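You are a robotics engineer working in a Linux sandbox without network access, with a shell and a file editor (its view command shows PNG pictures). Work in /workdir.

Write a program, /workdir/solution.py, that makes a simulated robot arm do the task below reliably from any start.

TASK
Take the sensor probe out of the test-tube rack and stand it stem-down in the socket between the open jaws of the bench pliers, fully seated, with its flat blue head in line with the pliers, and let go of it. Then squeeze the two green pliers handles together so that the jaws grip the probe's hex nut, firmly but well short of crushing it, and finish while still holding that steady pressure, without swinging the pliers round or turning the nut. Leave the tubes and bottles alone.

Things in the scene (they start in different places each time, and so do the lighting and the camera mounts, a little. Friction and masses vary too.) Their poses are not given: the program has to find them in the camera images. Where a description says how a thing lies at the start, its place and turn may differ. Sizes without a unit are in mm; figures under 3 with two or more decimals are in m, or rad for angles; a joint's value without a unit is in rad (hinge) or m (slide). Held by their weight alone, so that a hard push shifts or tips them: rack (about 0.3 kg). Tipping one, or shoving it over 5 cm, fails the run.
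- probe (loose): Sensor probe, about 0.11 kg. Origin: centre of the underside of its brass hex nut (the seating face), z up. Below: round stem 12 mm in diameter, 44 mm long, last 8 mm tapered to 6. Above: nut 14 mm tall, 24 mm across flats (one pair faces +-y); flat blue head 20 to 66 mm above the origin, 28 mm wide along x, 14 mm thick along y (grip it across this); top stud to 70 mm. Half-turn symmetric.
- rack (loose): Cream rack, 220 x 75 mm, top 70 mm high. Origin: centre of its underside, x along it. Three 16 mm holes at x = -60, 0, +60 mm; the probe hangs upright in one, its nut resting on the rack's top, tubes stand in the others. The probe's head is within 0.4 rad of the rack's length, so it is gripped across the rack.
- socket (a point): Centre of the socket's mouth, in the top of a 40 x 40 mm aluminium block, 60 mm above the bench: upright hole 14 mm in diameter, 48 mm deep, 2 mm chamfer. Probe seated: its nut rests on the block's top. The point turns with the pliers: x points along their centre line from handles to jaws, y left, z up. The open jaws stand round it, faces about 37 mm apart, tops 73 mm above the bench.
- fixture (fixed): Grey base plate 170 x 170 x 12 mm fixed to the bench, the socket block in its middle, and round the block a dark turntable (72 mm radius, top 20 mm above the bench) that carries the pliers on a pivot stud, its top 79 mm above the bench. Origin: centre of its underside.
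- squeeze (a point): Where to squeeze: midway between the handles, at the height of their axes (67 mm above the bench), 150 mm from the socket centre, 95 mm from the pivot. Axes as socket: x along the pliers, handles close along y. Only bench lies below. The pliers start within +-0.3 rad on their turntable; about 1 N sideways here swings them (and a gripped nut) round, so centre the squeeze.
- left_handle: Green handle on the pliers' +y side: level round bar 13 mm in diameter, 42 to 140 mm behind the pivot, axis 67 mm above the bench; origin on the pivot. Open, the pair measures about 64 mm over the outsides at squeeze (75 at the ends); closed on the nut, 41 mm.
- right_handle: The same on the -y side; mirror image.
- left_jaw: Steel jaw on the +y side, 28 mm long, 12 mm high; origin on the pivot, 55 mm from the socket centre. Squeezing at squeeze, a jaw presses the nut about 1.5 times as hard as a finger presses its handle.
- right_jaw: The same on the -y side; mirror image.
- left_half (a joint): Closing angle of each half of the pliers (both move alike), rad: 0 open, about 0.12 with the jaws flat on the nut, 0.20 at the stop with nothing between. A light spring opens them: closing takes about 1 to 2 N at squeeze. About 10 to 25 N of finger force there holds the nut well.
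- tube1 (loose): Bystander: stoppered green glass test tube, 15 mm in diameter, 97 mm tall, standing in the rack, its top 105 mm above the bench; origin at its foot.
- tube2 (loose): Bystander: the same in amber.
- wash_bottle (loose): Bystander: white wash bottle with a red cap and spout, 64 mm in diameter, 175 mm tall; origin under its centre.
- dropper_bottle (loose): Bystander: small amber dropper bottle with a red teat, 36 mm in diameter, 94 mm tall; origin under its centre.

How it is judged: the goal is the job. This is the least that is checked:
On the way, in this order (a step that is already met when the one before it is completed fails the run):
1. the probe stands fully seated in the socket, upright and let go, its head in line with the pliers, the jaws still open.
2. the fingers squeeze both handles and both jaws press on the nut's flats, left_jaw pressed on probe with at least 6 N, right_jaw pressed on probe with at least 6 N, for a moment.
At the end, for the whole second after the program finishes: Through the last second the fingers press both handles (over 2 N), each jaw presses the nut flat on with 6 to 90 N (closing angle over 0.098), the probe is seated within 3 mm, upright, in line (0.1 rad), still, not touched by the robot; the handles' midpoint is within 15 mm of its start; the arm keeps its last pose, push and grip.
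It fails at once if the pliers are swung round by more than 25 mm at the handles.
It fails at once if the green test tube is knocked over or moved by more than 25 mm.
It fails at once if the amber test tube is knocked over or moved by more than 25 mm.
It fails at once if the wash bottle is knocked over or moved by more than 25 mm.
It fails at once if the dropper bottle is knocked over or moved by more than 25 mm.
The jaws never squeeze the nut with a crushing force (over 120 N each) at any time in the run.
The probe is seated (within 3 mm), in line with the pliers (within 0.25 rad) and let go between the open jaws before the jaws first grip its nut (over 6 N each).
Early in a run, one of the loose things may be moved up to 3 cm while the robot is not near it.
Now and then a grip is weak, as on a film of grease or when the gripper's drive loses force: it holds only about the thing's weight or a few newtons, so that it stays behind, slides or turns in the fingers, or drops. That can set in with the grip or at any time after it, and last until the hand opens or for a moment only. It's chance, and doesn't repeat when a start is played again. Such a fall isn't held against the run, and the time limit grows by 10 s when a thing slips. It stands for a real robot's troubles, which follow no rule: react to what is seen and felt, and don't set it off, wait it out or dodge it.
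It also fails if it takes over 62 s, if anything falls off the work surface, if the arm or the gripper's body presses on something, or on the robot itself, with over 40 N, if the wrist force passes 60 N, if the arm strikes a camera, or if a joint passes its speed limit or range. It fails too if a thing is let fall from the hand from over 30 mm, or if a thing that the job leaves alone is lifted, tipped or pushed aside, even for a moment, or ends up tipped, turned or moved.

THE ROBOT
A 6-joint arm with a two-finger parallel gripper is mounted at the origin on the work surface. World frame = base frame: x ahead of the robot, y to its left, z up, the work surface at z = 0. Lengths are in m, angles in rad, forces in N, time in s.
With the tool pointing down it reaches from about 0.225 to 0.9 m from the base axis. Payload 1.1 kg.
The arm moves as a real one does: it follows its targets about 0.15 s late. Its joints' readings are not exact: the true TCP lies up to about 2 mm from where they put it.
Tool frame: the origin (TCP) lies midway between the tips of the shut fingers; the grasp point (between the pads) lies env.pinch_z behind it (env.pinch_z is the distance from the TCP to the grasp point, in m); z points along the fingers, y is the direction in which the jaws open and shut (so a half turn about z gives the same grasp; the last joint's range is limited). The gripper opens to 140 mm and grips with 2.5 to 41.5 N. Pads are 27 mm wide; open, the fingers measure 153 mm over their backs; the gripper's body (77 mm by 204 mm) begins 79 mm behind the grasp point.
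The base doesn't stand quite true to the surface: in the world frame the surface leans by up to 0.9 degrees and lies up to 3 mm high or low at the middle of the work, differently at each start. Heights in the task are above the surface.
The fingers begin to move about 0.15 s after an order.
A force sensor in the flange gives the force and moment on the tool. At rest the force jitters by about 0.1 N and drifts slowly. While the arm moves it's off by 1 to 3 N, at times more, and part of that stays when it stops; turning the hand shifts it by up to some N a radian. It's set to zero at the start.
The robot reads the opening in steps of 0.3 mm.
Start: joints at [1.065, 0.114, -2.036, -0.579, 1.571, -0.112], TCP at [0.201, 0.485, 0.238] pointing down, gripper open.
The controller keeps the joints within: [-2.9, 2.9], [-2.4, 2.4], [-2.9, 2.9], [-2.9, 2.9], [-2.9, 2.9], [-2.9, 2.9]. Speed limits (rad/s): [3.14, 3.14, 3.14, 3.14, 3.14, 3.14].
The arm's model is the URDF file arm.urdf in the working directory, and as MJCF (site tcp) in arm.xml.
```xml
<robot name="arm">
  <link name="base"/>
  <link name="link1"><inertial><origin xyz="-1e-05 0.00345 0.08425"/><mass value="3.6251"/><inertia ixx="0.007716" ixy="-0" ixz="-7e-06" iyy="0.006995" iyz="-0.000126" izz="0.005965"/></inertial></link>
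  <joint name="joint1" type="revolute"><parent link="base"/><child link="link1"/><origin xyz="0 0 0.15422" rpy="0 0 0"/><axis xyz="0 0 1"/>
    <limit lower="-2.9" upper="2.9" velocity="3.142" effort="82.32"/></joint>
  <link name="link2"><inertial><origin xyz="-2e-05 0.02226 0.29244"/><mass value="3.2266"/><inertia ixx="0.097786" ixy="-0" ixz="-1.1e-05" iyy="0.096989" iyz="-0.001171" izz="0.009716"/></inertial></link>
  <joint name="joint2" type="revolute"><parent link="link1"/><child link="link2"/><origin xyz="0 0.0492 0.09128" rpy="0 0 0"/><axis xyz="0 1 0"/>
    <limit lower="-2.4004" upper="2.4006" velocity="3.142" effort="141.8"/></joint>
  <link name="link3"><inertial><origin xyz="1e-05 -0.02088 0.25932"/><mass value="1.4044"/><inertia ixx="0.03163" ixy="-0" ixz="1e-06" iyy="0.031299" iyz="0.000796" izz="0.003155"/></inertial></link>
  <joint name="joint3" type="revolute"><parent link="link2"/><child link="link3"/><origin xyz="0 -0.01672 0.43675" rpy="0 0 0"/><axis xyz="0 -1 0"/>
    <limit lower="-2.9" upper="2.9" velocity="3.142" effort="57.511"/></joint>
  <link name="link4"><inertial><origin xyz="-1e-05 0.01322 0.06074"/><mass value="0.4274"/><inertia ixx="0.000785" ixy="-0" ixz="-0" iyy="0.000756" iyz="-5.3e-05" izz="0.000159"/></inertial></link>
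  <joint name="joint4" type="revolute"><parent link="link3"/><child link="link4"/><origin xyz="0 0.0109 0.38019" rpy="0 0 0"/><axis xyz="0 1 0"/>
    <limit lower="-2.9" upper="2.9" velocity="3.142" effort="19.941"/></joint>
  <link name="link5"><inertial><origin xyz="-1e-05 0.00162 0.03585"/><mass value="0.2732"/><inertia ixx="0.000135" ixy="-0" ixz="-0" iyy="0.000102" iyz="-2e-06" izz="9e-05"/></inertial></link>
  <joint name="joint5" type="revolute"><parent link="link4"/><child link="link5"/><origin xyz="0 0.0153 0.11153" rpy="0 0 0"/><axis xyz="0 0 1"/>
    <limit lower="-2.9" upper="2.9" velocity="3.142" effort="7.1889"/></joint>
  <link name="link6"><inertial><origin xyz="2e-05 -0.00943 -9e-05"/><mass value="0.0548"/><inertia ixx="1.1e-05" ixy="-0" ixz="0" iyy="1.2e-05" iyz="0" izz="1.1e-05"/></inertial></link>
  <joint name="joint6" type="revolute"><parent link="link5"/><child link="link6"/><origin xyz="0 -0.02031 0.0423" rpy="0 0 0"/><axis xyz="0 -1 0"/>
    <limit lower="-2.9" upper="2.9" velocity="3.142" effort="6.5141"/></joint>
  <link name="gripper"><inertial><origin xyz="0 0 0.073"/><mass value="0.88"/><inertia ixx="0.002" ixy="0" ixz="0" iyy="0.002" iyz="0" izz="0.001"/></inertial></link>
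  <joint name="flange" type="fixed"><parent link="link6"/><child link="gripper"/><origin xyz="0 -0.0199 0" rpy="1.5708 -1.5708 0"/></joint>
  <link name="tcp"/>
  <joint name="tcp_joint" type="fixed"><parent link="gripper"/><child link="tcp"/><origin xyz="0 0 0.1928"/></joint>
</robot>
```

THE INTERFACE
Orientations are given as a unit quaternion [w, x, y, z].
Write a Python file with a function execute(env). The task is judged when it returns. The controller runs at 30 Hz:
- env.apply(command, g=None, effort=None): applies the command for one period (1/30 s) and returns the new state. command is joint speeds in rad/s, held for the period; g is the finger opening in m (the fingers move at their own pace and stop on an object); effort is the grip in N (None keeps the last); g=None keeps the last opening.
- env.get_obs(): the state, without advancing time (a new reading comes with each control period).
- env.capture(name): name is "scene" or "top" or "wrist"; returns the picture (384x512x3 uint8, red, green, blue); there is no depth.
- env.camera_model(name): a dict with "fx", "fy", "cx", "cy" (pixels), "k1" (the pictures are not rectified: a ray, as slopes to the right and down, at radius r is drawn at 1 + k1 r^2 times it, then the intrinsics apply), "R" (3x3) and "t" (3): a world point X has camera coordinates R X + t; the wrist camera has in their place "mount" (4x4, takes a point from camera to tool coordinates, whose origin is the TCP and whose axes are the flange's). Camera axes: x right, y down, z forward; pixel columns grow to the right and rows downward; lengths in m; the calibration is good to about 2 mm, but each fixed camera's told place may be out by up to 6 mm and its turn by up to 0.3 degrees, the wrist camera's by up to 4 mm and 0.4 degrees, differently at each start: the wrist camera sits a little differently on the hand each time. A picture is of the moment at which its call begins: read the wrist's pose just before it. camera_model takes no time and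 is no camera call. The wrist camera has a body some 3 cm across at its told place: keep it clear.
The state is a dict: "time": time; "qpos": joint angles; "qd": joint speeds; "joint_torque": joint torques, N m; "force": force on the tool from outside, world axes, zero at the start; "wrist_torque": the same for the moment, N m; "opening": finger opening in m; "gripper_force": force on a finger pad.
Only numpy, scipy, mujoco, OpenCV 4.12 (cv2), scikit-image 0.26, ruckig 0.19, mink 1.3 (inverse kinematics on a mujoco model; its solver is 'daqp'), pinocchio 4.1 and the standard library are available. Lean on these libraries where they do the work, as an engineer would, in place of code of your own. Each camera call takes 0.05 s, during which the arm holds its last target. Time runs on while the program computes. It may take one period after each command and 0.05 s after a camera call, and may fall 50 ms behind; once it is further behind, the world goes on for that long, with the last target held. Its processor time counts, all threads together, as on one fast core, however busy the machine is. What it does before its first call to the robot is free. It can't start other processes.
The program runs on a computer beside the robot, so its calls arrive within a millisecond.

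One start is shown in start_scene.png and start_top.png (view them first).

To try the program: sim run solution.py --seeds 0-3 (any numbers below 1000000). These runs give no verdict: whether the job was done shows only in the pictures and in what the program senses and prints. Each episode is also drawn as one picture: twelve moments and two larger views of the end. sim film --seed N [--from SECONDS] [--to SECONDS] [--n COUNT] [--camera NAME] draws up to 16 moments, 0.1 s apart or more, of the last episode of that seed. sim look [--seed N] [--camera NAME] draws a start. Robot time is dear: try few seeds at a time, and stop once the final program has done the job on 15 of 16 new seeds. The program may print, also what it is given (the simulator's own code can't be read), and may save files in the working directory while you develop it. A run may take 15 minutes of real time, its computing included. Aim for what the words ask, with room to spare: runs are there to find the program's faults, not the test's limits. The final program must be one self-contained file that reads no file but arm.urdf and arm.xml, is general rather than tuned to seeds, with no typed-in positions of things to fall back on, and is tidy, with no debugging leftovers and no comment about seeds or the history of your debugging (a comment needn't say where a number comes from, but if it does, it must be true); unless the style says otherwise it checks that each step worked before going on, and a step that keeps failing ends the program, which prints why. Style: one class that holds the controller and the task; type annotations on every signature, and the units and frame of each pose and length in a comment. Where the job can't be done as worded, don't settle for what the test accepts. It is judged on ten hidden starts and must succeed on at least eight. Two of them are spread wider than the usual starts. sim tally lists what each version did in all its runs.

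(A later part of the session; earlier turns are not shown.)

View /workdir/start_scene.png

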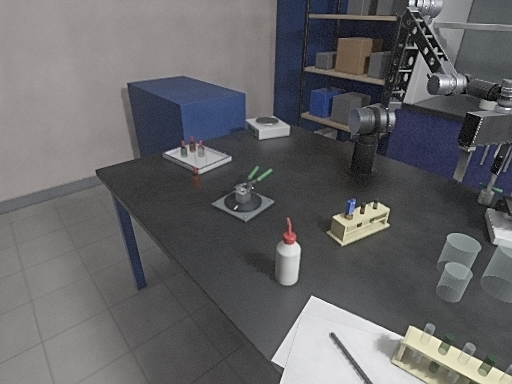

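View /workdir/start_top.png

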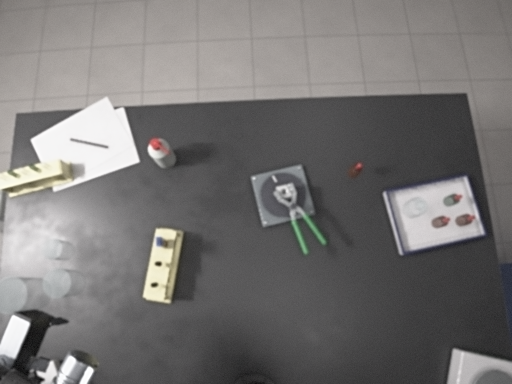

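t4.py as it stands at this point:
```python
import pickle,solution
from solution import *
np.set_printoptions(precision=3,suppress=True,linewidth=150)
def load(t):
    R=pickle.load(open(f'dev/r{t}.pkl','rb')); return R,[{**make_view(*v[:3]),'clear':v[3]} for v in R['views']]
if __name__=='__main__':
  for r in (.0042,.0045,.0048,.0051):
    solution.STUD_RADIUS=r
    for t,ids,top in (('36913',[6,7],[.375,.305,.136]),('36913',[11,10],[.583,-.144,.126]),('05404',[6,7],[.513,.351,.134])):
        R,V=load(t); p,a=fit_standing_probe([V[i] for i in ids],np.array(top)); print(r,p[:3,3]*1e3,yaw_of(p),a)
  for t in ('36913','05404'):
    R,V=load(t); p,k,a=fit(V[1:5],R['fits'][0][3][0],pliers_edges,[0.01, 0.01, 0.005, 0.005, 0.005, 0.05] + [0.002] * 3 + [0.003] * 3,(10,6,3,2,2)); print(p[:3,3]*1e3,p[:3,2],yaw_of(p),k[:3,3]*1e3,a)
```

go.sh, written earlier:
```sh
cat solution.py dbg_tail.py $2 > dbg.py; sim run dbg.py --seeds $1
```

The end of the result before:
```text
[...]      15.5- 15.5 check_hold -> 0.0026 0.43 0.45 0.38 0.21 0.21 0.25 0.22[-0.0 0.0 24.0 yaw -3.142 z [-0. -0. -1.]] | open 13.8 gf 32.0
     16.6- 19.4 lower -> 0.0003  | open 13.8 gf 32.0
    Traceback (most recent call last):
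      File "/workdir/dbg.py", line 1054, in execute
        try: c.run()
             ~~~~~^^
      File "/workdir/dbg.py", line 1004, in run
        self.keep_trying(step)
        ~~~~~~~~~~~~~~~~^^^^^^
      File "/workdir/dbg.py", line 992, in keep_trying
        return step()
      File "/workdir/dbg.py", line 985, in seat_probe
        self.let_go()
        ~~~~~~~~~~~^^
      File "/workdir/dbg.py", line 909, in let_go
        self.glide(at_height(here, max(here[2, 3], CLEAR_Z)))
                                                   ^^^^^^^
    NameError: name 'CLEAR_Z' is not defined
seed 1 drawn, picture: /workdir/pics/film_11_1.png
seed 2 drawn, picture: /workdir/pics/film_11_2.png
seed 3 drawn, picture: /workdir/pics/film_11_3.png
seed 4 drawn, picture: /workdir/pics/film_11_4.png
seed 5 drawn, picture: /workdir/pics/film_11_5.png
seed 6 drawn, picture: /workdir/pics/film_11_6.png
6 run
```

```bash
cd /workdir; sed -i 's/^CRUISE_Z = .*/&\nCLEAR_Z = 0.150  # the TCP just over a standing probe/' solution.py
cat > lint.py <<'E'
import dis,builtins,ast,solution,types,sys
src=open('solution.py').read(); bad=0
def walk(c):
    global bad
    for i in dis.get_instructions(c):
        if i.opname=='LOAD_GLOBAL' and not hasattr(solution,i.argval) and not hasattr(builtins,i.argval): print('undefined',i.argval); bad=1
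    for k in c.co_consts:
        if isinstance(k,types.CodeType): walk(k)
walk(compile(src,'s','exec')); T=ast.parse(src)
A=[n for n in ast.walk(T) if isinstance(n,ast.Attribute) and getattr(n.value,'id','')=='self']
for a in {n.attr for n in A}-{n.attr for n in A if isinstance(n.ctx,ast.Store)}-set(dir(solution.ProbeInPliers)): print('no attr',a); bad=1
import re
for n in [k for k in list(vars(solution))+list(vars(solution.ProbeInPliers)) if not k.startswith('_') and k not in('execute','annotations')]:
    if len(re.findall(r'\b'+n+r'\b',src))<2: print('unused',n)
for n in ast.walk(T):
    if isinstance(n,ast.FunctionDef) and (n.returns is None or any(a.annotation is None and a.arg!='self' for a in n.args.args)): print('unannotated',n.name)
sys.exit(bad)
E
echo 'python lint.py || exit; cat solution.py dbg_tail.py $2 > dbg.py; sim run dbg.py --seeds $1' > go.sh; python lint.py
cat > t6.py <<'E'
from t4 import *
o=[]
for t in '36913 05404 22987 66485 07954 56409 32300'.split():
    R,V=load(t); c=[]
    for i in (8,9):
        c.append(R['views'][i][0][190:335,225:295]); v=V[i]
        c.append(np.clip(cv2.merge([v['brass'],0*v['blue'],v['blue']])*600,0,255).astype(np.uint8)[190:335,225:295])
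    o.append(np.vstack(c))
cv2.imwrite('m.png',cv2.resize(np.hstack(o),None,fx=2.7,fy=2.7)[...,::-1])
E
python t6.py
```

View /workdir/m.png

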